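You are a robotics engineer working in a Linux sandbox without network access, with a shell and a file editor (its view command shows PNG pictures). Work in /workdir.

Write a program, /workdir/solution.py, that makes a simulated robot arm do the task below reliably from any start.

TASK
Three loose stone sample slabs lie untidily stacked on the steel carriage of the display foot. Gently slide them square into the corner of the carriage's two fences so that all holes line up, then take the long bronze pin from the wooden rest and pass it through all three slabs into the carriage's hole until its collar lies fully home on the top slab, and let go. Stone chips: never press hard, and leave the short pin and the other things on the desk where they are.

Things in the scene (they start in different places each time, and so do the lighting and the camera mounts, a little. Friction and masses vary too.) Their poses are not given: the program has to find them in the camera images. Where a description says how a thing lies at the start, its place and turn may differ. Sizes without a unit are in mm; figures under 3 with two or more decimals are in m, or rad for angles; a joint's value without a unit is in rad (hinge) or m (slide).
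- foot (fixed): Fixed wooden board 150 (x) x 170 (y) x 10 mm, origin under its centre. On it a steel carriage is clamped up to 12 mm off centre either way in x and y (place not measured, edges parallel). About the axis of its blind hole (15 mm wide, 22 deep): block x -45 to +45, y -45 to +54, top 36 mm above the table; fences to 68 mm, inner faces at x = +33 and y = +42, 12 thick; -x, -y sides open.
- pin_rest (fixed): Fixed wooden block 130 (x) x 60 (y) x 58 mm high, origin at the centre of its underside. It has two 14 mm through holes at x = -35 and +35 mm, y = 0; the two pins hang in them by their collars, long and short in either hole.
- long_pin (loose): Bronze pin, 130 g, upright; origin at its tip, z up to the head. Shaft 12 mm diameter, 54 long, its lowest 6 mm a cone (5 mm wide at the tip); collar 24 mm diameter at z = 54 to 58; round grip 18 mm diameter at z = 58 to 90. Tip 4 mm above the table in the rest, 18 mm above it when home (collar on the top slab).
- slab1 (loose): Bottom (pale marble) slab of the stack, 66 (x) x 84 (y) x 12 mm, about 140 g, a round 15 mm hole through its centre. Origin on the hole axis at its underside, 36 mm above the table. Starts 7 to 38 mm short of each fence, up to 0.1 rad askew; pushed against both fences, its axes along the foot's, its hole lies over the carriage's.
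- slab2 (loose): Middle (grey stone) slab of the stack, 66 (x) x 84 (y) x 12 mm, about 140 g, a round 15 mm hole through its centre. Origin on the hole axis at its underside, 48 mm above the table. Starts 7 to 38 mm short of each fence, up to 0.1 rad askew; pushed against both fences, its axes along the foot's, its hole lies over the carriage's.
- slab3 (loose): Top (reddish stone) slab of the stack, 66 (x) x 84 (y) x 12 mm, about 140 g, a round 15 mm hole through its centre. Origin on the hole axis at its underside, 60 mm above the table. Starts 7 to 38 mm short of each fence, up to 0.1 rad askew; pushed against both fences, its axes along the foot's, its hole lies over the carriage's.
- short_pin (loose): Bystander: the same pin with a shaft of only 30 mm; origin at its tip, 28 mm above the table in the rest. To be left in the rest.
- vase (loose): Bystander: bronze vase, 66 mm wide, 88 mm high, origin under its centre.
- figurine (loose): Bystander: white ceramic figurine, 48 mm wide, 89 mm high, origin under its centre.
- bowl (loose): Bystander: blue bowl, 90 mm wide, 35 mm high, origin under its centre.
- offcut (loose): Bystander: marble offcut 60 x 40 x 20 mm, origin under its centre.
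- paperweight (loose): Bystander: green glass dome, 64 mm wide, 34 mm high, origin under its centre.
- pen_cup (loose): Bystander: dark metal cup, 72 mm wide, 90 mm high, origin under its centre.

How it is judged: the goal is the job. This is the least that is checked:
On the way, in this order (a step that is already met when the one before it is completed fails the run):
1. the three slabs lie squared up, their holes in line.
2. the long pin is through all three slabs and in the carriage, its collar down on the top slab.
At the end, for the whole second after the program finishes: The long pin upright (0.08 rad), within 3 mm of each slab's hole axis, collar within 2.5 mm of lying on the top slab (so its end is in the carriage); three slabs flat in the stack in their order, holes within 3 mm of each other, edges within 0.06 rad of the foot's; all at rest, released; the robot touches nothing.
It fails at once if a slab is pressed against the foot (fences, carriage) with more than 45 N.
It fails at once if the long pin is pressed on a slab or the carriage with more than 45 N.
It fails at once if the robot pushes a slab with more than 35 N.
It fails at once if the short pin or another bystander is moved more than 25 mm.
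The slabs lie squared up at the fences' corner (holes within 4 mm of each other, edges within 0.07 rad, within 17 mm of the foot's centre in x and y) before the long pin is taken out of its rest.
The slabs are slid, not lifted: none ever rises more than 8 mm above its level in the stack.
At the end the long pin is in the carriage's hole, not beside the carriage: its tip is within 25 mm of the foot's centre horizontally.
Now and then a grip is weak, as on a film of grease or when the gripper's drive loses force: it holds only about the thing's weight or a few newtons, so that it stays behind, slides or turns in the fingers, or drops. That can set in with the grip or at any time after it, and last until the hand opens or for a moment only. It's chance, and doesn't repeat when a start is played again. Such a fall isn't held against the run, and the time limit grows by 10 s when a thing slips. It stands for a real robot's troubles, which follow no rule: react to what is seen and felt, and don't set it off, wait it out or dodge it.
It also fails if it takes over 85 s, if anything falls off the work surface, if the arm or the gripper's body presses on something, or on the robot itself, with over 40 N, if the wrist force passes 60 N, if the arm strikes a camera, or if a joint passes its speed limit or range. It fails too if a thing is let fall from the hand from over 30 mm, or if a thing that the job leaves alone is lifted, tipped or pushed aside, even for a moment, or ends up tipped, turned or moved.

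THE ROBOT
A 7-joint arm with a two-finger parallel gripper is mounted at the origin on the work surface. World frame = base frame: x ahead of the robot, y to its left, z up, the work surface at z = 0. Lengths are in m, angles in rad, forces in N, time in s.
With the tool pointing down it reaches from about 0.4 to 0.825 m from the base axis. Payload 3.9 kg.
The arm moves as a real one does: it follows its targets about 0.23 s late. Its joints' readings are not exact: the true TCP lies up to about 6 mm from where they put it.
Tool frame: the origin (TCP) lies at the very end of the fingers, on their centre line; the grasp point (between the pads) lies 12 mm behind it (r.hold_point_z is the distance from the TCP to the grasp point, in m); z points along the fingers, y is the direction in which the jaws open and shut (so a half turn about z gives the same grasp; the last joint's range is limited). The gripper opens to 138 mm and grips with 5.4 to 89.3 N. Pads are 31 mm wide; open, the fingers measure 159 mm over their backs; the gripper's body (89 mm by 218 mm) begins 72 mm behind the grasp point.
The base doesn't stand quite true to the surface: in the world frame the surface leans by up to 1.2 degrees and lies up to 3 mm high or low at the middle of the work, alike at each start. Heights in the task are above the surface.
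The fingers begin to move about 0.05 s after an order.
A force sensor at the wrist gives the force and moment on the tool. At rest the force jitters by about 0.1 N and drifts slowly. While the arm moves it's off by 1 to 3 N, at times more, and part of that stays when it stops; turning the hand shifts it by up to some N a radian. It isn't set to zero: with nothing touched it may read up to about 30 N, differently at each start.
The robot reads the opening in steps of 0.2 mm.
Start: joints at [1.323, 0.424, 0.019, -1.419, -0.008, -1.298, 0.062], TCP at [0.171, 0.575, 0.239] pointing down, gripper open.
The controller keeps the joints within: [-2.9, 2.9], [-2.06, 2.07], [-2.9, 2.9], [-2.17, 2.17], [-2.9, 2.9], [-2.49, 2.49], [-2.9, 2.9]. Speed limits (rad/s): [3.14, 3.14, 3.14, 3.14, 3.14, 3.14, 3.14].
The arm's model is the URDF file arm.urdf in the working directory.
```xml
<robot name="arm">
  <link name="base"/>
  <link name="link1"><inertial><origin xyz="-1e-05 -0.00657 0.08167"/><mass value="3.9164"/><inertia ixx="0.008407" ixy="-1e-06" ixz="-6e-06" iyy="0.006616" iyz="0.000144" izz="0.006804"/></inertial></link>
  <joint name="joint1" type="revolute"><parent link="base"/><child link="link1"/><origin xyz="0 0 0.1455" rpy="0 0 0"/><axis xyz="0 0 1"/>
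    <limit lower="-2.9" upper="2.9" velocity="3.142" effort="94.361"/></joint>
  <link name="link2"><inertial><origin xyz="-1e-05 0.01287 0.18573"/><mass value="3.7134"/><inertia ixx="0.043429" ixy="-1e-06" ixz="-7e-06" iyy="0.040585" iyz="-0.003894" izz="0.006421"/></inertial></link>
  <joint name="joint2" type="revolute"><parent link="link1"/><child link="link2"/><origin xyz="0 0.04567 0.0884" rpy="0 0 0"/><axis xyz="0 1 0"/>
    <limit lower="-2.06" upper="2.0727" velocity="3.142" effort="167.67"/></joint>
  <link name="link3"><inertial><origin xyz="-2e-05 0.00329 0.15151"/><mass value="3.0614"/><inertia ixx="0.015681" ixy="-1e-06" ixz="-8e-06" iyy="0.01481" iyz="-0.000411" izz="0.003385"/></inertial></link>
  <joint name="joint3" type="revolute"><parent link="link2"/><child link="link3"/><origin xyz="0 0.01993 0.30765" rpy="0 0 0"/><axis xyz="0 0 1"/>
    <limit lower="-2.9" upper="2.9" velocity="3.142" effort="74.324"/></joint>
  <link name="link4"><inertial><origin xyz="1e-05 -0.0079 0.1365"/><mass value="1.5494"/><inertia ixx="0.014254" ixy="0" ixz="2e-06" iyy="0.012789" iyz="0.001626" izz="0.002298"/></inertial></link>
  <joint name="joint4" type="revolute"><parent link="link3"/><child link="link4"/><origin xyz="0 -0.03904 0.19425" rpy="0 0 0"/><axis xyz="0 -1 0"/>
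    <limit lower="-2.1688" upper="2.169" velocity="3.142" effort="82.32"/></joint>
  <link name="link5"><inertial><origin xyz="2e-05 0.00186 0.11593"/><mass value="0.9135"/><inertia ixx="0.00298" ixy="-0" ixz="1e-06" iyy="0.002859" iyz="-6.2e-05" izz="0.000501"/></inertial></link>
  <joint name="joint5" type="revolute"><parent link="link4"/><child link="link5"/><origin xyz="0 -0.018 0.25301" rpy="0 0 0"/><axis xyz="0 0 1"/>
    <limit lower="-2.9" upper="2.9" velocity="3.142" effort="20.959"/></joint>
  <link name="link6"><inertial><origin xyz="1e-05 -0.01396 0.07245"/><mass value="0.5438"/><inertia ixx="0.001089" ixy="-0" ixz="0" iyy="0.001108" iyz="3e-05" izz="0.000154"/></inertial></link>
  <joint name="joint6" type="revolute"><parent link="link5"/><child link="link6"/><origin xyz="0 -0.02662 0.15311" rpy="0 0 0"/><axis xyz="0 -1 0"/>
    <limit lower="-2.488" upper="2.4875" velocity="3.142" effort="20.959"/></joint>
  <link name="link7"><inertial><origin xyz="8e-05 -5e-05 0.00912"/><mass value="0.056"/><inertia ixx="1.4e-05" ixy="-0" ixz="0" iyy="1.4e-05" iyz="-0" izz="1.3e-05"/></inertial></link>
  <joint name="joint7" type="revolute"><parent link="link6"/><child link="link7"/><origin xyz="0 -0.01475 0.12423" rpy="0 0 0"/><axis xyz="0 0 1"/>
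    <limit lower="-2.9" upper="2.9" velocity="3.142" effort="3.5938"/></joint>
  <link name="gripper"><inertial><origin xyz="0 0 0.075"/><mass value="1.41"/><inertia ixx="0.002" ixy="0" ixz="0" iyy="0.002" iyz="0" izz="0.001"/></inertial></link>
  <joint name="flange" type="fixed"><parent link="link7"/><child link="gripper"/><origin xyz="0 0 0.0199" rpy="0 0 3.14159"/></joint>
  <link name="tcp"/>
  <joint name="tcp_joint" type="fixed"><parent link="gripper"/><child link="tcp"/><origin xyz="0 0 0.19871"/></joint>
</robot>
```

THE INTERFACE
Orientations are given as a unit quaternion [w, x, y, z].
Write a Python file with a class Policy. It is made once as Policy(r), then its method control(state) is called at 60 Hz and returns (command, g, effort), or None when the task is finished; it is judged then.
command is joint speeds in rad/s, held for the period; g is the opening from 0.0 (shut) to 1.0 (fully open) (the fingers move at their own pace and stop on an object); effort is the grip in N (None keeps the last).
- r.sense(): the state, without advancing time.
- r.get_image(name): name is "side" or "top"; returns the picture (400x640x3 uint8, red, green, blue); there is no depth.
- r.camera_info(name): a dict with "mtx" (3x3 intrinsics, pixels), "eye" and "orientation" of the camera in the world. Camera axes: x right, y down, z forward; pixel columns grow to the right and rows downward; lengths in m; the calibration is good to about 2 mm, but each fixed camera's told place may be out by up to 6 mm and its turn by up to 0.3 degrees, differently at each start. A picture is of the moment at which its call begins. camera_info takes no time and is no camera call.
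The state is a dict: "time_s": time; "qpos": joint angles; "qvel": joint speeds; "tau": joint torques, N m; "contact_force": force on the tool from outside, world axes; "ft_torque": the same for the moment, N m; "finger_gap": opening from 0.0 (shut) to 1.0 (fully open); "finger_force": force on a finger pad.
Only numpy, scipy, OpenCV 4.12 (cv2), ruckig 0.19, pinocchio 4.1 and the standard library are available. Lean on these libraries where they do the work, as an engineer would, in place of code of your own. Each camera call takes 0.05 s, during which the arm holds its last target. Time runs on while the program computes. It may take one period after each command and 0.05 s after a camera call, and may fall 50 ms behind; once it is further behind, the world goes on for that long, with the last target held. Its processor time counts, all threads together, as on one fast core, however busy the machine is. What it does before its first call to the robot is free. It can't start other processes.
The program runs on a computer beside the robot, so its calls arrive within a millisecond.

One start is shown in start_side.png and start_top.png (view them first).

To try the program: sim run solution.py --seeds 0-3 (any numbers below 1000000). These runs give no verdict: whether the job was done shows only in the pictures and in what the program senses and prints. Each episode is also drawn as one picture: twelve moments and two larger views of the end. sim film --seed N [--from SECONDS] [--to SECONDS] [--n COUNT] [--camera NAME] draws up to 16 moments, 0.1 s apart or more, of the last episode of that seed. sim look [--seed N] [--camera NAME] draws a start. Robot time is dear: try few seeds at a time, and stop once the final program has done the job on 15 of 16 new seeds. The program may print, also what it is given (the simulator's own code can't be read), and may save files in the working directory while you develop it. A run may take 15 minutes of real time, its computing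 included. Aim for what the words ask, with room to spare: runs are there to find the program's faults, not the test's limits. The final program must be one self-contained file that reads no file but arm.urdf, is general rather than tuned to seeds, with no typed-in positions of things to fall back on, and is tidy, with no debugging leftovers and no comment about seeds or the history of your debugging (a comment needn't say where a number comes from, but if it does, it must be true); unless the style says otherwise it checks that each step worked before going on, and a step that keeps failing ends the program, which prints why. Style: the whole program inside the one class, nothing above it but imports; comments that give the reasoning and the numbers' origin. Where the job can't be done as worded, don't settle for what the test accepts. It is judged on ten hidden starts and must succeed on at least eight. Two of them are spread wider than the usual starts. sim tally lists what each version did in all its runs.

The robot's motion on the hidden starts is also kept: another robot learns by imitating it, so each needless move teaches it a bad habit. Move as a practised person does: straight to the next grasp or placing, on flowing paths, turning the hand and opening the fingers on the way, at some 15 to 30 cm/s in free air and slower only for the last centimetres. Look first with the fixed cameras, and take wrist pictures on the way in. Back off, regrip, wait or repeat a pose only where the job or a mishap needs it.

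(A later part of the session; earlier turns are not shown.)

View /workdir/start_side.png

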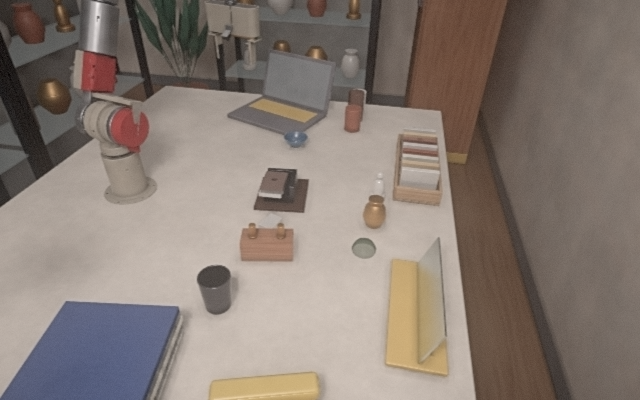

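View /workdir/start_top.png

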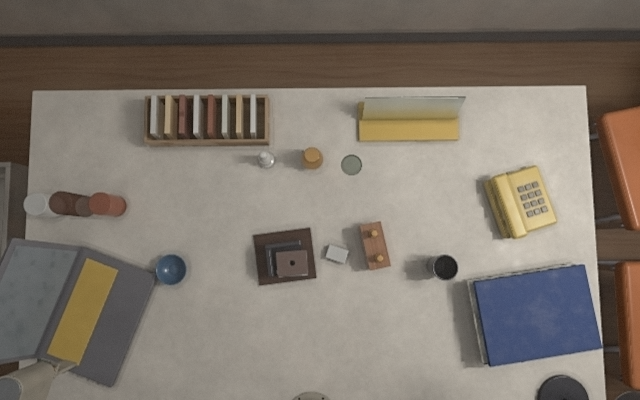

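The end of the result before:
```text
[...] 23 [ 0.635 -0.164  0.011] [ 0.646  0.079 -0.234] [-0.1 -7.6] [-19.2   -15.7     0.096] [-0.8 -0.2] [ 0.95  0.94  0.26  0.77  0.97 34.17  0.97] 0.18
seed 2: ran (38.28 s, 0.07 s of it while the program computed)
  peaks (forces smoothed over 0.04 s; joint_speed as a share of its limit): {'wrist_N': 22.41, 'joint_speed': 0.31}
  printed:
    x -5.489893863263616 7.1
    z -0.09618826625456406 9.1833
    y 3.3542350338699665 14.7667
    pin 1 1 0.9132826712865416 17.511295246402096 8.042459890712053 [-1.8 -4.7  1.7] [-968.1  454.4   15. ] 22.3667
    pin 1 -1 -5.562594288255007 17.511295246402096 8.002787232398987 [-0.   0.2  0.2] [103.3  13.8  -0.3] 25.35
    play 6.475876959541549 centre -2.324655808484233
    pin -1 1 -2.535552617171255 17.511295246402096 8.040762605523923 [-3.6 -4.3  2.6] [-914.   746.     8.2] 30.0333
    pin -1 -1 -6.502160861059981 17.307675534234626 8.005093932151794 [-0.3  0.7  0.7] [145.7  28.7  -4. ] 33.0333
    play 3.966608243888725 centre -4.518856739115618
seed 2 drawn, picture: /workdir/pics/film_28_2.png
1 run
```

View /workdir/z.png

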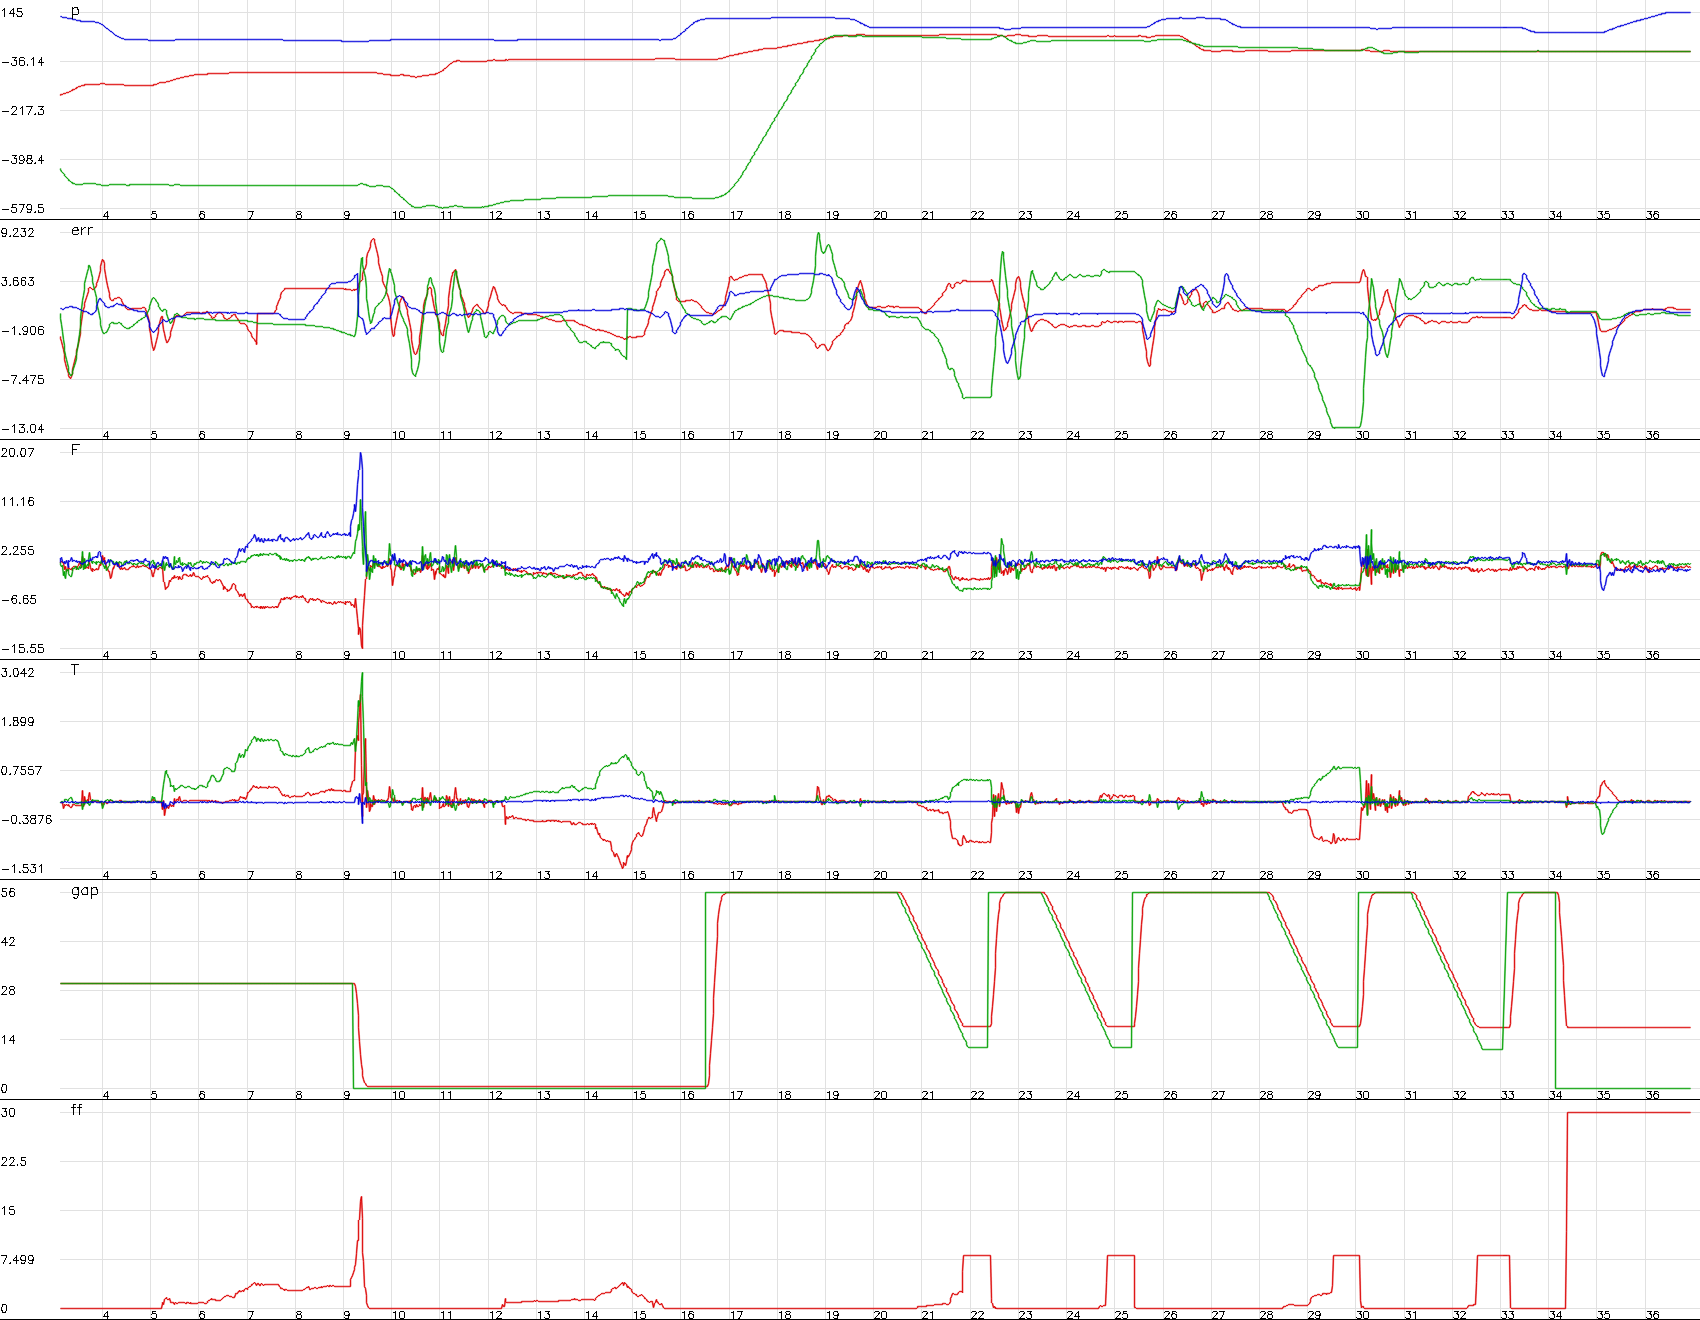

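```bash
cd /workdir; cp last.pkl dev/p1.pkl; python3 - <<'E'
import pickle,cv2,numpy as np,sys
sys.path.insert(0,'dev');from plot import plot
from base import *
b=Base(None)
L,P=pickle.load(open('last.pkl','rb'))
for a,c in((20.7,21.9),(28.3,29.6)):
  for l in L[(L[:,0]>a)&(L[:,0]<c)][::3]:
    p,R=b.fk(l[23:30]);ey=np.array([.054,.9985,0])
    print(l[0].round(2),'pad %.2f'%(p@ey*1e3-l[13]*69),'x %.1f z %.2f'%(p[0]*1e3,p[2]*1e3),'ff %.2f'%l[14],R[:2,2].round(3),l[10:13].round(3))
for l in L[(L[:,0]>5)&(L[:,0]<7.5)|(L[:,0]>12)&(L[:,0]<15)][::6]:
    p,R=b.fk(l[23:30]);print(l[0].round(2),(l[4:7]*1e3).round(1),'ff %.2f'%l[14],R[:2,2].round(3),np.arctan2(R[1,0],R[0,0]).round(3))
cv2.imwrite('y.png',cv2.resize(np.hstack([P[1][1][80:300,200:420,::-1],P[2][1][80:300,200:420,::-1]]),None,fx=4,fy=4,interpolation=cv2.INTER_CUBIC))
E
```

View /workdir/y.png

View /workdir/pics/film_28_2.png

```text
20.72 pad 333.57 x 614.5 z 81.74 ff 0.00 [-0.018 -0.002] [ 0.153  0.016 -0.013]
20.77 pad 334.40 x 614.5 z 81.73 ff 0.00 [-0.018 -0.002] [ 0.16   0.02  -0.002]
20.82 pad 335.03 x 614.6 z 81.73 ff 0.00 [-0.018 -0.002] [ 0.145  0.021 -0.026]
20.87 pad 335.77 x 614.5 z 81.73 ff 0.00 [-0.018 -0.002] [ 0.147  0.018 -0.024]
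20.92 pad 336.54 x 614.5 z 81.74 ff 0.24 [-0.018 -0.002] [ 0.078  0.025 -0.012]
20.97 pad 336.71 x 614.3 z 81.83 ff 0.21 [-0.019 -0.003] [ 0.051 -0.003 -0.01 ]
21.02 pad 336.93 x 614.0 z 81.82 ff 0.23 [-0.02  -0.004] [ 0.046 -0.002 -0.007]
21.07 pad 337.40 x 613.8 z 81.80 ff 0.28 [-0.021 -0.005] [-0.001  0.046 -0.017]
21.12 pad 338.12 x 614.1 z 81.85 ff 0.43 [-0.02  -0.004] [-0.052  0.019 -0.008]
21.17 pad 338.72 x 614.4 z 81.88 ff 0.44 [-0.02  -0.004] [-0.038  0.059 -0.004]
21.22 pad 339.35 x 614.6 z 81.81 ff 0.45 [-0.02  -0.004] [-0.034  0.041 -0.008]
21.27 pad 339.78 x 614.9 z 81.84 ff 0.48 [-0.019 -0.004] [-0.056  0.059 -0.025]
21.32 pad 340.14 x 615.3 z 81.88 ff 0.47 [-0.019 -0.003] [-0.054  0.058 -0.013]
21.37 pad 340.47 x 615.6 z 81.81 ff 0.58 [-0.019 -0.003] [-0.09   0.074 -0.014]
21.42 pad 340.59 x 615.9 z 81.85 ff 0.59 [-0.019 -0.003] [-0.095  0.109 -0.014]
21.47 pad 340.68 x 616.4 z 81.85 ff 0.64 [-0.019 -0.003] [-0.109  0.135 -0.011]
21.52 pad 340.55 x 616.8 z 81.81 ff 0.61 [-0.019 -0.003] [-0.093  0.149 -0.012]
21.57 pad 340.48 x 617.3 z 81.84 ff 0.68 [-0.018 -0.004] [-0.223  0.09  -0.013]
21.62 pad 341.40 x 616.8 z 81.95 ff 1.79 [-0.018 -0.006] [-0.584  0.267 -0.002]
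21.67 pad 341.66 x 616.9 z 82.00 ff 2.06 [-0.017 -0.009] [-0.707  0.372 -0.003]
21.72 pad 341.53 x 617.4 z 82.01 ff 2.04 [-0.015 -0.012] [-0.723  0.407 -0.014]
21.77 pad 341.74 x 617.3 z 82.00 ff 2.40 [-0.015 -0.014] [-0.833  0.46  -0.007]
21.82 pad 341.71 x 617.4 z 81.97 ff 2.52 [-0.015 -0.015] [-0.876  0.517 -0.001]
21.87 pad 341.65 x 617.6 z 81.98 ff 8.06 [-0.015 -0.015] [-0.649  0.543  0.001]
28.32 pad 290.95 x 556.4 z 82.89 ff 0.00 [-0.018 -0.001] [ 0.142  0.024 -0.006]
28.37 pad 291.68 x 556.4 z 82.88 ff 0.00 [-0.018 -0.001] [ 0.152  0.024 -0.018]
28.42 pad 292.37 x 556.4 z 82.88 ff 0.00 [-0.018 -0.001] [ 0.144  0.029 -0.009]
28.47 pad 293.09 x 556.4 z 82.87 ff 0.00 [-0.018 -0.001] [ 0.146  0.011 -0.019]
28.52 pad 293.73 x 556.4 z 82.91 ff 0.29 [-0.019 -0.001] [ 0.012 -0.005 -0.013]
28.57 pad 294.02 x 556.2 z 82.94 ff 0.33 [-0.019 -0.002] [-0.027  0.021 -0.005]
28.62 pad 294.48 x 556.4 z 82.92 ff 0.54 [-0.019 -0.002] [-0.094 -0.011 -0.02 ]
28.67 pad 294.82 x 556.5 z 82.97 ff 0.55 [-0.019 -0.002] [-0.125  0.063 -0.012]
28.72 pad 294.99 x 556.8 z 82.94 ff 0.48 [-0.019 -0.002] [-0.058  0.073 -0.005]
28.77 pad 295.10 x 557.1 z 82.90 ff 0.45 [-0.019 -0.002] [-0.059  0.088 -0.009]
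28.82 pad 295.15 x 557.5 z 82.94 ff 0.40 [-0.019 -0.002] [-0.033  0.101 -0.017]
28.87 pad 295.14 x 557.9 z 82.89 ff 0.41 [-0.02  -0.002] [-0.037  0.1   -0.019]
28.92 pad 295.27 x 558.2 z 82.89 ff 0.40 [-0.02  -0.002] [-0.029  0.112 -0.023]
28.97 pad 295.33 x 558.6 z 82.92 ff 0.43 [-0.019 -0.002] [-0.044  0.109 -0.017]
29.02 pad 295.37 x 558.8 z 82.88 ff 0.52 [-0.02  -0.002] [-0.143  0.1   -0.018]
29.07 pad 295.96 x 558.7 z 82.92 ff 1.30 [-0.02  -0.003] [-0.409  0.241 -0.01 ]
29.12 pad 296.09 x 558.7 z 82.91 ff 1.83 [-0.02  -0.004] [-0.639  0.365 -0.008]
29.17 pad 296.05 x 558.8 z 82.92 ff 1.92 [-0.02  -0.005] [-0.681  0.445 -0.014]
29.22 pad 296.12 x 559.0 z 82.93 ff 2.10 [-0.02  -0.005] [-0.727  0.531 -0.007]
29.27 pad 296.01 x 559.1 z 82.90 ff 1.96 [-0.02  -0.006] [-0.69   0.515 -0.025]
29.32 pad 295.95 x 559.2 z 82.86 ff 2.17 [-0.02  -0.007] [-0.764  0.605 -0.024]
29.37 pad 295.99 x 559.3 z 82.84 ff 2.20 [-0.02  -0.007] [-0.759  0.636 -0.01 ]
29.42 pad 295.89 x 559.3 z 82.84 ff 2.16 [-0.021 -0.008] [-0.749  0.671 -0.011]
29.47 pad 295.83 x 559.4 z 82.83 ff 2.31 [-0.021 -0.009] [-0.811  0.73  -0.017]
29.52 pad 295.87 x 559.4 z 82.84 ff 3.46 [-0.021 -0.01 ] [-0.789  0.777 -0.017]
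29.57 pad 295.88 x 559.5 z 82.85 ff 8.04 [-0.021 -0.01 ] [-0.731  0.818 -0.014]
5.02 [ 428.6 -218.8   40. ] ff 0.00 [-0.024  0.   ] -0.053
5.12 [ 432.6 -219.    40.2] ff 0.00 [-0.024  0.   ] -0.053
5.22 [ 439.3 -220.3   41. ] ff 0.00 [-0.018 -0.002] -0.053
5.32 [ 440.5 -220.5   41. ] ff 1.63 [-0.026 -0.   ] -0.058
5.42 [ 445.4 -222.1   41.3] ff 0.81 [-0.023 -0.002] -0.054
5.52 [ 451.3 -221.2   41.5] ff 0.77 [-0.02  -0.002] -0.054
5.62 [ 455.3 -221.7   41.6] ff 0.84 [-0.02  -0.002] -0.054
5.72 [ 459.6 -222.    41.8] ff 0.76 [-0.02  -0.002] -0.053
5.82 [ 463.8 -222.3   41.9] ff 0.77 [-0.019 -0.002] -0.053
5.92 [ 466.9 -222.5   42. ] ff 0.73 [-0.019 -0.003] -0.053
6.02 [ 468.2 -222.6   42. ] ff 0.82 [-0.019 -0.003] -0.053
6.12 [ 469.3 -222.7   42. ] ff 0.75 [-0.019 -0.003] -0.053
6.22 [ 470.1 -222.8   42.1] ff 1.08 [-0.019 -0.002] -0.054
6.32 [ 470.7 -222.9   42. ] ff 1.29 [-0.02  -0.002] -0.054
6.42 [ 472.2 -223.1   42.1] ff 1.08 [-0.019 -0.003] -0.054
6.52 [ 472.7 -223.1   42. ] ff 1.68 [-0.02  -0.002] -0.054
6.62 [ 473.5 -223.1   42. ] ff 1.84 [-0.02  -0.002] -0.054
6.72 [ 475.  -223.2   42. ] ff 1.65 [-0.019 -0.003] -0.054
6.82 [ 475.4 -223.2   42. ] ff 2.53 [-0.021 -0.002] -0.054
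6.92 [ 476.  -223.3   42. ] ff 2.55 [-0.021 -0.002] -0.053
7.02 [ 476.4 -223.5   42. ] ff 2.97 [-0.022 -0.002] -0.051
7.12 [ 476.4 -223.6   42. ] ff 3.63 [-0.024 -0.002] -0.05
7.22 [ 476.5 -223.7   42. ] ff 3.69 [-0.024 -0.002] -0.049
7.32 [ 476.5 -223.7   42. ] ff 3.54 [-0.024 -0.002] -0.049
7.42 [ 476.5 -223.7   42. ] ff 3.61 [-0.024 -0.002] -0.049
12.03 [ 519.6 -297.8   41.9] ff 0.00 [-0.018 -0.002] -0.056
12.13 [ 521.8 -293.7   41.3] ff 0.00 [-0.017 -0.002] -0.054
12.23 [ 521.  -288.2   39.4] ff 0.00 [-0.021 -0.   ] -0.054
12.33 [ 521.5 -284.    39.9] ff 0.26 [-0.021 -0.001] -0.052
12.43 [ 521.8 -281.3   40.6] ff 0.82 [-0.02  -0.002] -0.053
12.53 [ 522.1 -279.2   41.2] ff 0.91 [-0.02  -0.002] -0.053
12.63 [ 522.3 -278.    41.6] ff 0.90 [-0.019 -0.002] -0.054
12.73 [ 522.5 -277.    41.8] ff 0.95 [-0.019 -0.002] -0.054
12.83 [ 522.6 -276.    41.9] ff 0.99 [-0.019 -0.002] -0.054
12.93 [ 522.9 -275.    41.9] ff 1.07 [-0.019 -0.002] -0.054
13.03 [ 523.  -273.9   42. ] ff 1.08 [-0.019 -0.002] -0.054
13.13 [ 523.1 -272.7   42. ] ff 1.06 [-0.02  -0.002] -0.054
13.23 [ 523.1 -271.6   42. ] ff 1.05 [-0.021 -0.001] -0.054
13.33 [ 523.2 -270.5   42. ] ff 1.03 [-0.021 -0.001] -0.054
13.43 [ 523.3 -269.4   42. ] ff 1.07 [-0.022 -0.001] -0.054
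13.53 [ 523.6 -268.6   42. ] ff 1.17 [-0.021 -0.001] -0.054
13.63 [ 523.9 -268.5   42.1] ff 1.14 [-0.021 -0.004] -0.052
13.73 [ 524.2 -268.3   42.2] ff 1.32 [-0.021 -0.006] -0.05
13.83 [ 524.2 -268.1   42.3] ff 1.31 [-0.021 -0.006] -0.053
13.93 [ 524.2 -267.6   42.3] ff 1.23 [-0.02  -0.006] -0.056
14.03 [ 524.3 -266.6   42.3] ff 1.34 [-0.02  -0.006] -0.057
14.13 [ 524.3 -266.1   42.3] ff 1.26 [-0.02  -0.006] -0.058
14.23 [ 524.3 -265.3   42.3] ff 1.44 [-0.02  -0.006] -0.058
14.33 [ 524.6 -263.7   42.2] ff 2.11 [-0.021 -0.005] -0.057
14.43 [ 524.7 -262.7   42.2] ff 2.32 [-0.021 -0.005] -0.057
14.53 [ 524.8 -261.8   42.2] ff 2.35 [-0.022 -0.005] -0.057
14.63 [ 524.8 -261.5   42.3] ff 3.12 [-0.022 -0.005] -0.057
14.73 [ 524.9 -260.8   42.4] ff 3.40 [-0.022 -0.005] -0.057
14.83 [ 524.9 -260.3   42.4] ff 3.93 [-0.022 -0.006] -0.057
14.93 [ 524.9 -260.4   42.3] ff 3.05 [-0.022 -0.005] -0.057
```

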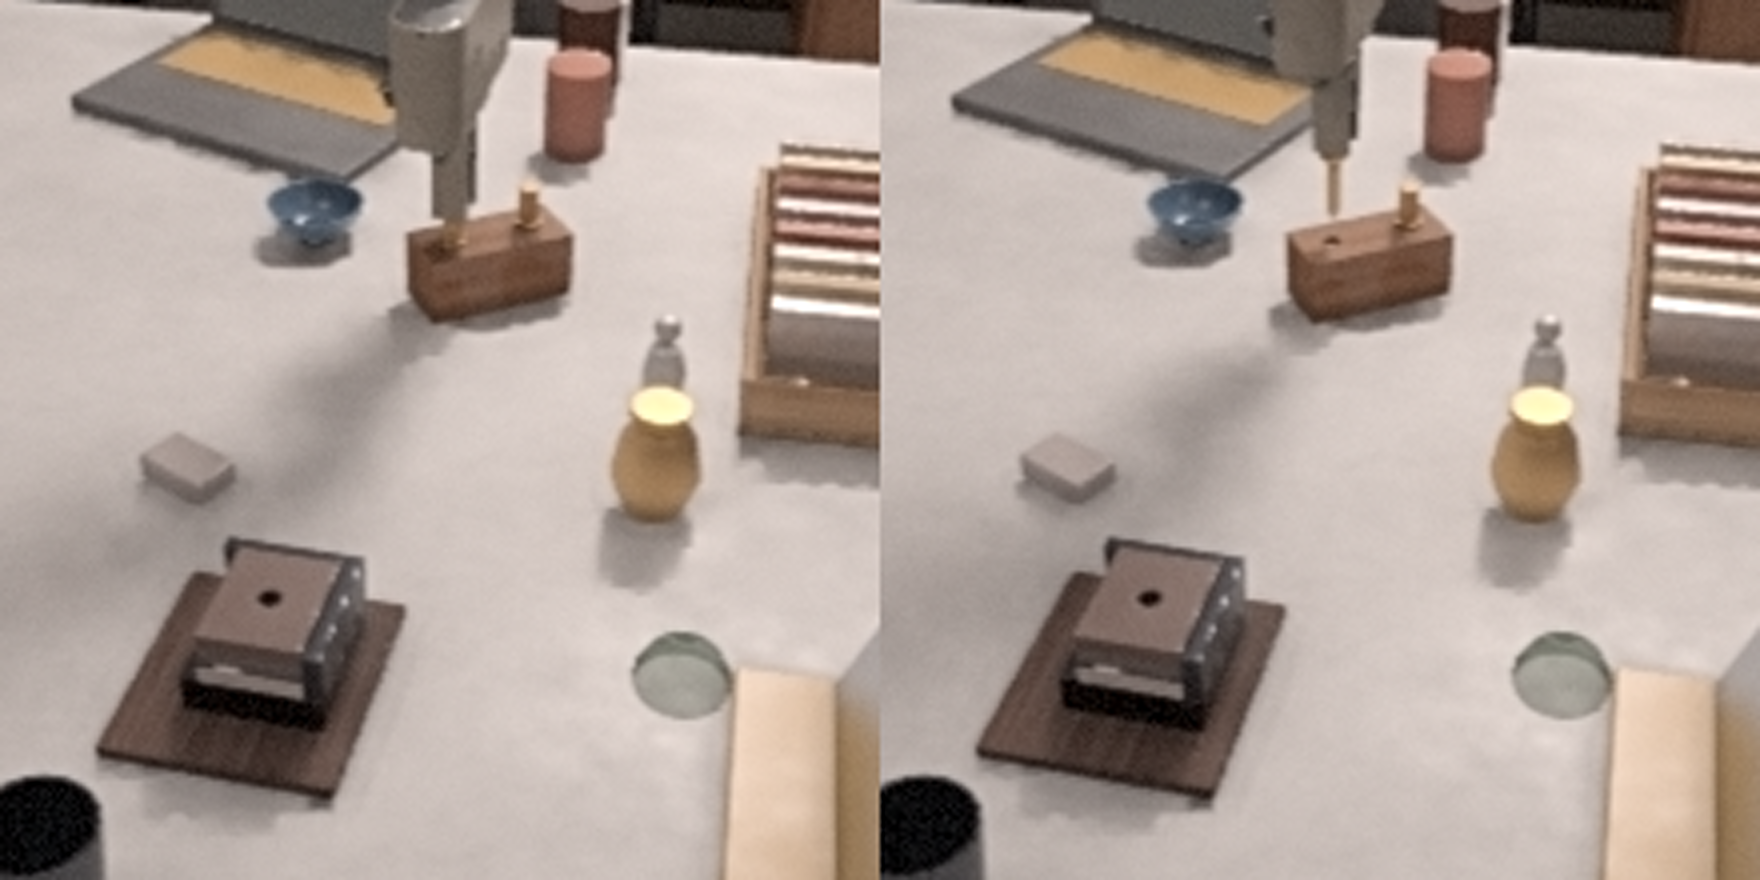

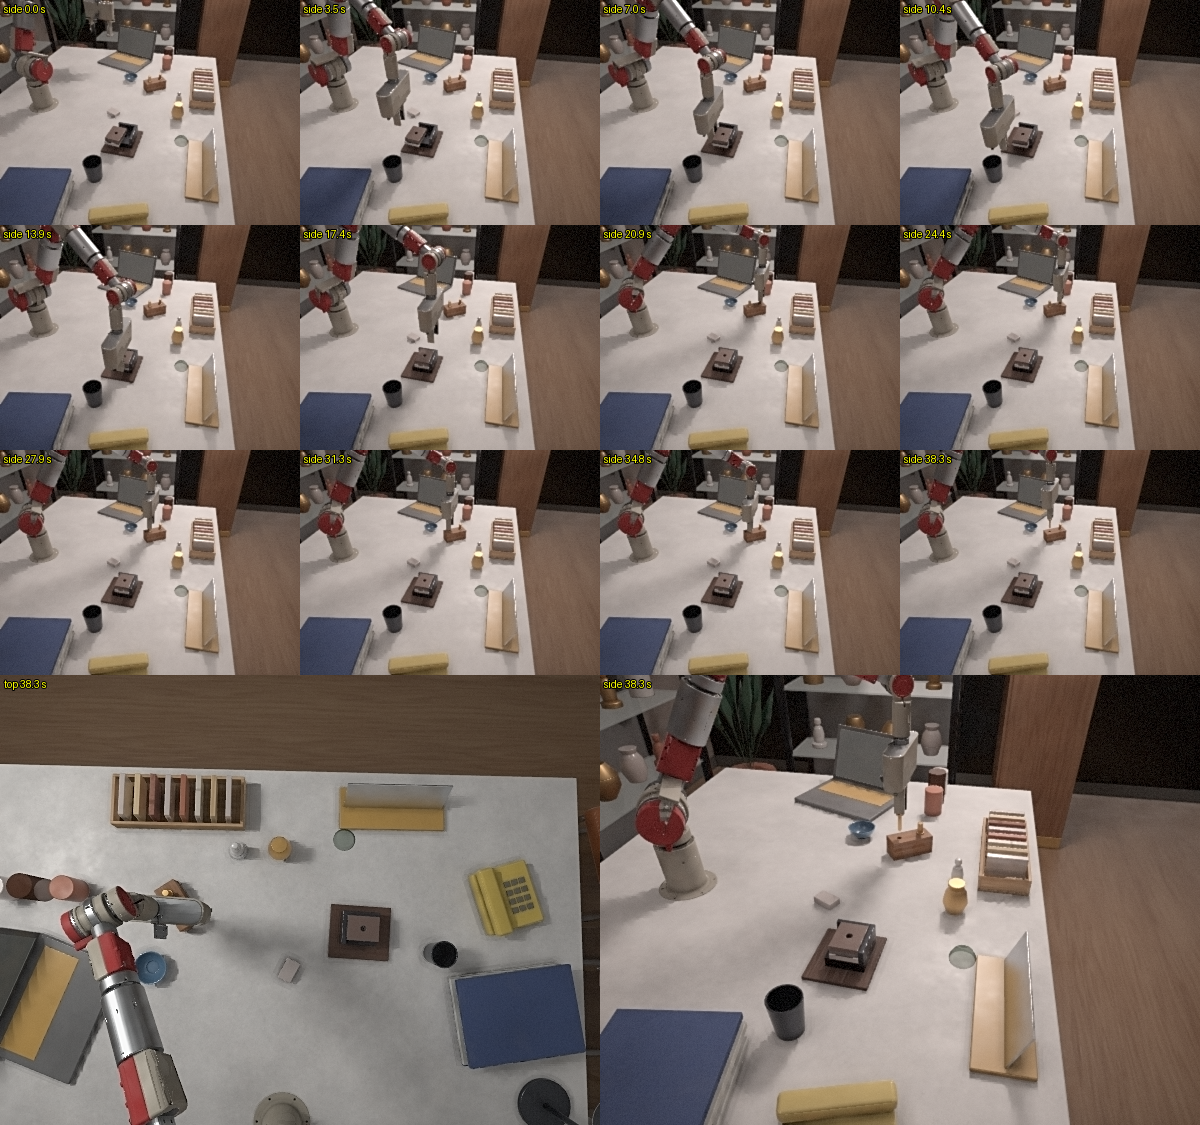

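```bash
cd /workdir; cat > dev/core.py <<'E'
from collections import deque

import cv2
import numpy as np
import pinocchio as pin
from ruckig import InputParameter, OutputParameter, Result, Ruckig, Synchronization, ControlInterface
from scipy.spatial.transform import Rotation


class Policy(Vis):
    class Failed(Exception):
        pass
    DT = 1 / 60
    START = np.array([1.323, 0.424, 0.019, -1.419, -0.008, -1.298, 0.062])
    LEAD = 0.13
    OPENING = 0.138
    def __init__(self, r):
        self.r = r
        self.model = pin.buildModelFromUrdf("arm.urdf")
        self.data = self.model.createData()
        self.tcp = self.model.getFrameId("tcp")
        self.q_ref = self.START.copy()
        self.q_sent = self.START.copy()
        p, R = self.forward(self.START)
        self.otg, self.ref, self.next_ref = Ruckig(6, self.DT), InputParameter(6), OutputParameter(6)
        self.goal = np.array([*p, np.arctan2(R[1, 0], R[0, 0]), 0, self.START[2]])
        self.ref.current_position = self.goal
        self.ref.max_acceleration = [0.5, 0.5, 0.7, 3, 2, 1.5]
        self.ref.max_jerk = [3, 3, 5, 20, 10, 8]
        self.ref.per_dof_synchronization = [Synchronization.Phase]*2 + [Synchronization.No] + [Synchronization.Phase]*3
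        self.aim(speed=0.28)
        self.opening, self.effort = self.OPENING, 40.0
        self.forces = deque(maxlen=12)
        self.trail = deque(maxlen=10)
        self.steps = self.job()

    def control(self, state):
        self.state = state
        self.p, self.R = self.forward(state["qpos"])
        self.gap = state["finger_gap"] * self.OPENING
        self.touch = 2 * state["finger_force"]
        self.forces.append(self.surf_R.T @ state["contact_force"])
        self.trail.append(self.p)
        try:
            next(self.steps)
        except StopIteration:
            return None
        except self.Failed as why:
            print("Giving up:", why)
            return None
        self.arrived = self.otg.update(self.ref, self.next_ref) == Result.Finished
        self.next_ref.pass_to_input(self.ref)
        q = self.inverse(self.ref.current_position, self.q_ref)
        ahead = q + self.LEAD * (q - self.q_ref) / self.DT
        self.q_ref = q
        speed = np.clip((ahead - self.q_sent) / self.DT, -2.5, 2.5)
        self.q_sent += speed * self.DT
        return speed, float(np.clip(self.opening / self.OPENING, 0, 1)), self.effort

    def forward(self, q):
        pin.framesForwardKinematics(self.model, self.data, q)
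        T = self.data.oMf[self.tcp]
        return self.surf_R.T @ (T.translation - self.surf_p), self.surf_R.T @ T.rotation

    def inverse(self, x, q, rounds=2):
        q, free = q.copy(), [0, 1, 3, 4, 5, 6]
        q[2] = x[5]
        R = Rotation.from_euler("ZYX", [x[3], x[4], np.pi]).as_matrix()
        for _ in range(rounds):
            p0, R0 = self.forward(q)
            error = np.r_[self.surf_R @ (x[:3] - p0), self.surf_R @ pin.log3(R @ R0.T)]
            J = pin.computeFrameJacobian(self.model, self.data, q, self.tcp, pin.LOCAL_WORLD_ALIGNED)[:, free]
            q[free] += np.clip(J.T @ np.linalg.solve(J @ J.T + 1e-5 * np.eye(6), error), -0.4, 0.4)
        return q

    def elbow_for(self, points, yaw):
        for elbow in np.arange(0, -1.31, -0.1):
            if all(self.inverse(np.r_[p, yaw, 0, elbow], np.array([np.arctan2(p[1], p[0]), .4, 0, -1.8, 0, -.9, 0]), 12)[3] > -2.11 for p in points):
                return elbow
        raise self.Failed("too close to the base")

    def aim(self, xy=None, z=None, yaw=None, pitch=None, elbow=None, speed=None):
        for index, value in ((slice(0, 2), xy), (2, z), (3, yaw), (4, pitch), (5, elbow)):
            if value is not None:
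                self.goal[index] = value[:2] if index == slice(0, 2) else value
        self.ref.target_position = self.goal
        if speed is not None:
            self.ref.max_velocity = [speed, speed, speed, 1.6, 1.0, 0.8]
        self.arrived = False

    def left(self, part=slice(0, 3)):
        return np.linalg.norm((self.goal - self.ref.current_position)[part])

    def move(self, within=0.0, **target):
        self.aim(**target)
        while not self.arrived and self.left() >= within:
            yield

    def wait(self, seconds):
        for _ in range(round(seconds / self.DT)):
            yield

    def settle(self, tolerance=0.001, limit=0.8):
        for _ in range(round(limit / self.DT)):
            if np.linalg.norm(self.p - self.goal[:3]) < tolerance:
                return
            yield

    def halt(self, along=None):
        x = np.array(self.ref.current_position)
        if along is not None:
            x[:3] += along * ((self.p - x[:3]) @ along)
        self.goal = x
        self.ref.current_position = x
        self.ref.current_velocity = self.ref.current_acceleration = [0.0] * 6
        self.q_ref = self.inverse(x, self.q_ref)
        self.aim()

    def hop(self, xy, z, over, clear, early=0.03, **turn):
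        """Rise towards `over`, set off once above `clear`, and start down `early` before the end."""
        self.aim(z=over, speed=0.28)
        while self.p[2] < clear:
            yield
        self.aim(xy=xy, **turn)
        while self.left(slice(0, 2)) > early:
            yield
        self.aim(z=z, speed=0.28)

    def at(self, x, y):
        return self.place(self.carriage, [x, y, 0])

    def local(self, p):
        return self.place((0, 0, -self.carriage[2]), np.asarray(p) - [*self.carriage[:2], 0])

    def push(self, axis, home, drag):
        e = self.place((0, 0, self.carriage[2]), np.eye(3))
        end = self.local(self.goal[:3])
        end[axis] = home + 0.035
        end[1 - axis] += drag
        self.aim(xy=self.at(*end[:2]), speed=0.05)
        while not self.arrived:
            if self.local(self.p)[axis] > home - 0.015 or self.touch > 6:
                self.aim(speed=0.018)
            stalled = (self.p - self.trail[0]) @ e[axis] < 0.0005
            if self.touch > 18 or (self.touch > 10 and stalled):
                self.halt()
                return self.local(self.p)[axis] - home
            yield
        raise self.Failed("no fence")

    def square(self):
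        sx, sy, _ = self.local([*self.slab[:2], 0])
        yaw = self.carriage[2]
        ez = np.array([0, 0, 1.])
        self.opening = 0.03
        start = self.at(sx - 0.07, sy + 0.004)
        elbow = self.elbow_for([start + [0, 0, .042], self.at(-.06, sy - .076) + [0, 0, .042], [*self.rest[:2], .06]], yaw)
        yield from self.hop(start, 0.042, 0.125, 0, yaw=yaw, elbow=elbow)
        yield from self.move(within=0.003)
        dx = yield from self.push(0, -0.0485, 0)
        print('x', dx*1e3, self.touch, self.state['time_s'], elbow)
        self.carriage[:2] = self.at(dx, 0)[:2]
        yield from self.move(xy=self.at(-0.0485-0.005, sy + 0.004), speed=0.1)
        for _ in range(60):
            if self.touch == 0: break
            yield
        self.aim(z=0.025, speed=0.012)
        while self.touch < 2 and not self.arrived:
            yield
        self.dz = self.p[2] - 0.036
        print('z', self.dz*1e3, self.local(self.p)[0], self.state['time_s'])
        self.halt(ez)
        yield from self.move(within=.006, xy=self.at(-0.062, sy), z=self.dz + 0.042, speed=0.15)
        self.opening = 0
        yield from self.move(within=.015, xy=self.at(-0.062, sy - 0.076))
        yield from self.move(within=.008, xy=self.at(-0.002, sy - 0.076))
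        dy = yield from self.push(1, -0.0535, 0.004)
        print('y', dy*1e3, self.touch, self.state['time_s'])
        self.carriage[:2] = self.at(0, dy)[:2]
        self.shift = self.place((0, 0, yaw), [dx, dy, 0])
        yield from self.move(within=.004, xy=self.at(self.local(self.p)[0], -0.068), speed=0.15)
E
cat > dev/logw.py <<'E'
import pickle, os
class Policy(Policy):
    def __init__(s,r):
        s.log=[];s.pics=[];super().__init__(r)
    def control(s,st):
        out=super().control(st)
        s.log.append(np.r_[st['time_s'],s.ref.current_position[:3],s.p,st['contact_force'],st['ft_torque'],st['finger_gap'],st['finger_force'],s.opening/.138,s.q_ref,st['qpos']])
        if out is None or len(s.log)==4900:
            for f in('last.pkl','runs/r%03d.pkl'%len(os.listdir('runs'))): pickle.dump((np.array(s.log),s.pics),open(f,'wb'))
            print('log',f)
        return out
    def snap(s,*cs):
        for c in cs: s.pics.append((c,s.r.get_image(c),s.r.camera_info(c),(s.p,s.R),s.state['time_s']))
E
mkdir -p runs; cat > dev/p2.py <<'E'
class Policy(Policy):
    def job(s):
        np.set_printoptions(precision=2,suppress=True)
        cam=s.camera(s.r.camera_info('top'));img=np.mean([s.r.get_image('top') for _ in range(2)],0).astype(np.float32)
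        foot,s.rest,s.carriage,s.slab,hole,q=s.survey(cam,img)
        yield from s.square()
        for sg in(1,-1):
            P=s.place(s.rest,[sg*.035,0,0])+s.shift;az=np.arctan2(P[1],P[0]);e=np.array([np.cos(az),np.sin(az),0]);s.opening=.052;s.effort=8
            yield from s.hop(P+e*.009,s.dz+.087,.12,.098,early=.01,yaw=az+np.pi/2)
            out=[]
            for k in(1,-1):
                yield from s.move(xy=P+k*e*.009,speed=.1);yield from s.settle(.0005)
                if sg==1 and k==1: s.snap('top','side')
                first=None;tr=[];p0=s.p
                while s.touch<3 and s.gap>.019:
                    s.opening-=.0004 if first is None else .00025;yield
                    pad=(s.p-P)@e-k*(s.gap/2-.009)
                    if first is None and s.touch>0: first=pad
                    if first is not None: tr.append((pad,s.touch))
                tr=np.array(tr)
                print('pin',sg,k,'first %.2f'%(first*1e3),'trav@1,1.5,2,3',np.array([k*(tr[:max(1,np.argmax(np.r_[tr[:,1],9]>f)+1),0][-1]-first)*1e3 for f in(1,1.5,2,3)]),'drift',(s.p-p0)@np.array([e,np.cross([0,0,1],e),[0,0,1]]).T*1e3,'gap %.1f t %.1f'%(s.gap*1e3,s.state['time_s']))
                out.append(pad);s.opening=.052;yield from s.wait(.15)
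            print('play %.2f centre %.2f relyaw %.2f'%((out[0]-out[1])*1e3,np.mean(out)*1e3,az-s.rest[2]))
        yield from s.move(z=.14);s.snap('top','side')
E
cat dev/vis.py dev/core.py dev/logw.py dev/p2.py > dev/_p2.py; sim run dev/_p2.py --seeds 2-3; python3 dev/pl.py 2 100
```

View /workdir/z.png

```text
seed 2: ran (11.59 s, 0.07 s of it while the program computed)
  peaks (forces smoothed over 0.04 s; joint_speed as a share of its limit): {'wrist_N': 59.14, 'joint_speed': 0.27}
  printed:
    x -24.63969437776295 21.22283091032955 4.025 0.0
    z 12.34785554005597 -0.07192871528469114 5.675
    Giving up: no fence
    log runs/r000.pkl
seed 3: ran (28.58 s, 0.1 s of it while the program computed)
  peaks (forces smoothed over 0.04 s; joint_speed as a share of its limit): {'wrist_N': 16.91, 'joint_speed': 0.34}
  printed:
    x 0.2985392781033186 10.223333579706377 5.8667 0.0
    z -0.23429921872069465 -0.0529597245462471 7.3333
    y 6.813017064102943 15.642196037609608 11.45
    pin 1 1 first -0.90 trav@1,1.5,2,3 [1.66 1.72 4.68 4.9 ] drift [-3.29 -0.63 -0.08] gap 21.8 t 17.1
    pin 1 -1 first 0.10 trav@1,1.5,2,3 [0.64 4.72 5.71 5.82] drift [3.13 0.16 0.35] gap 18.9 t 20.2
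    play 9.73 centre -0.86 relyaw 0.14
    pin -1 1 first -0.96 trav@1,1.5,2,3 [0.71 0.73 2.73 2.93] drift [-1.89 -0.63 -0.55] gap 28.5 t 23.4
    pin -1 -1 first -0.05 trav@1,1.5,2,3 [0.71 1.45 3.9  4.12] drift [3.55 0.39 0.38] gap 21.2 t 26.2
    play 6.14 centre -1.10 relyaw 0.16
    log runs/r001.pkl
seed 2 drawn, picture: /workdir/pics/film_30_2.png
seed 3 drawn, picture: /workdir/pics/film_30_3.png
2 run
```

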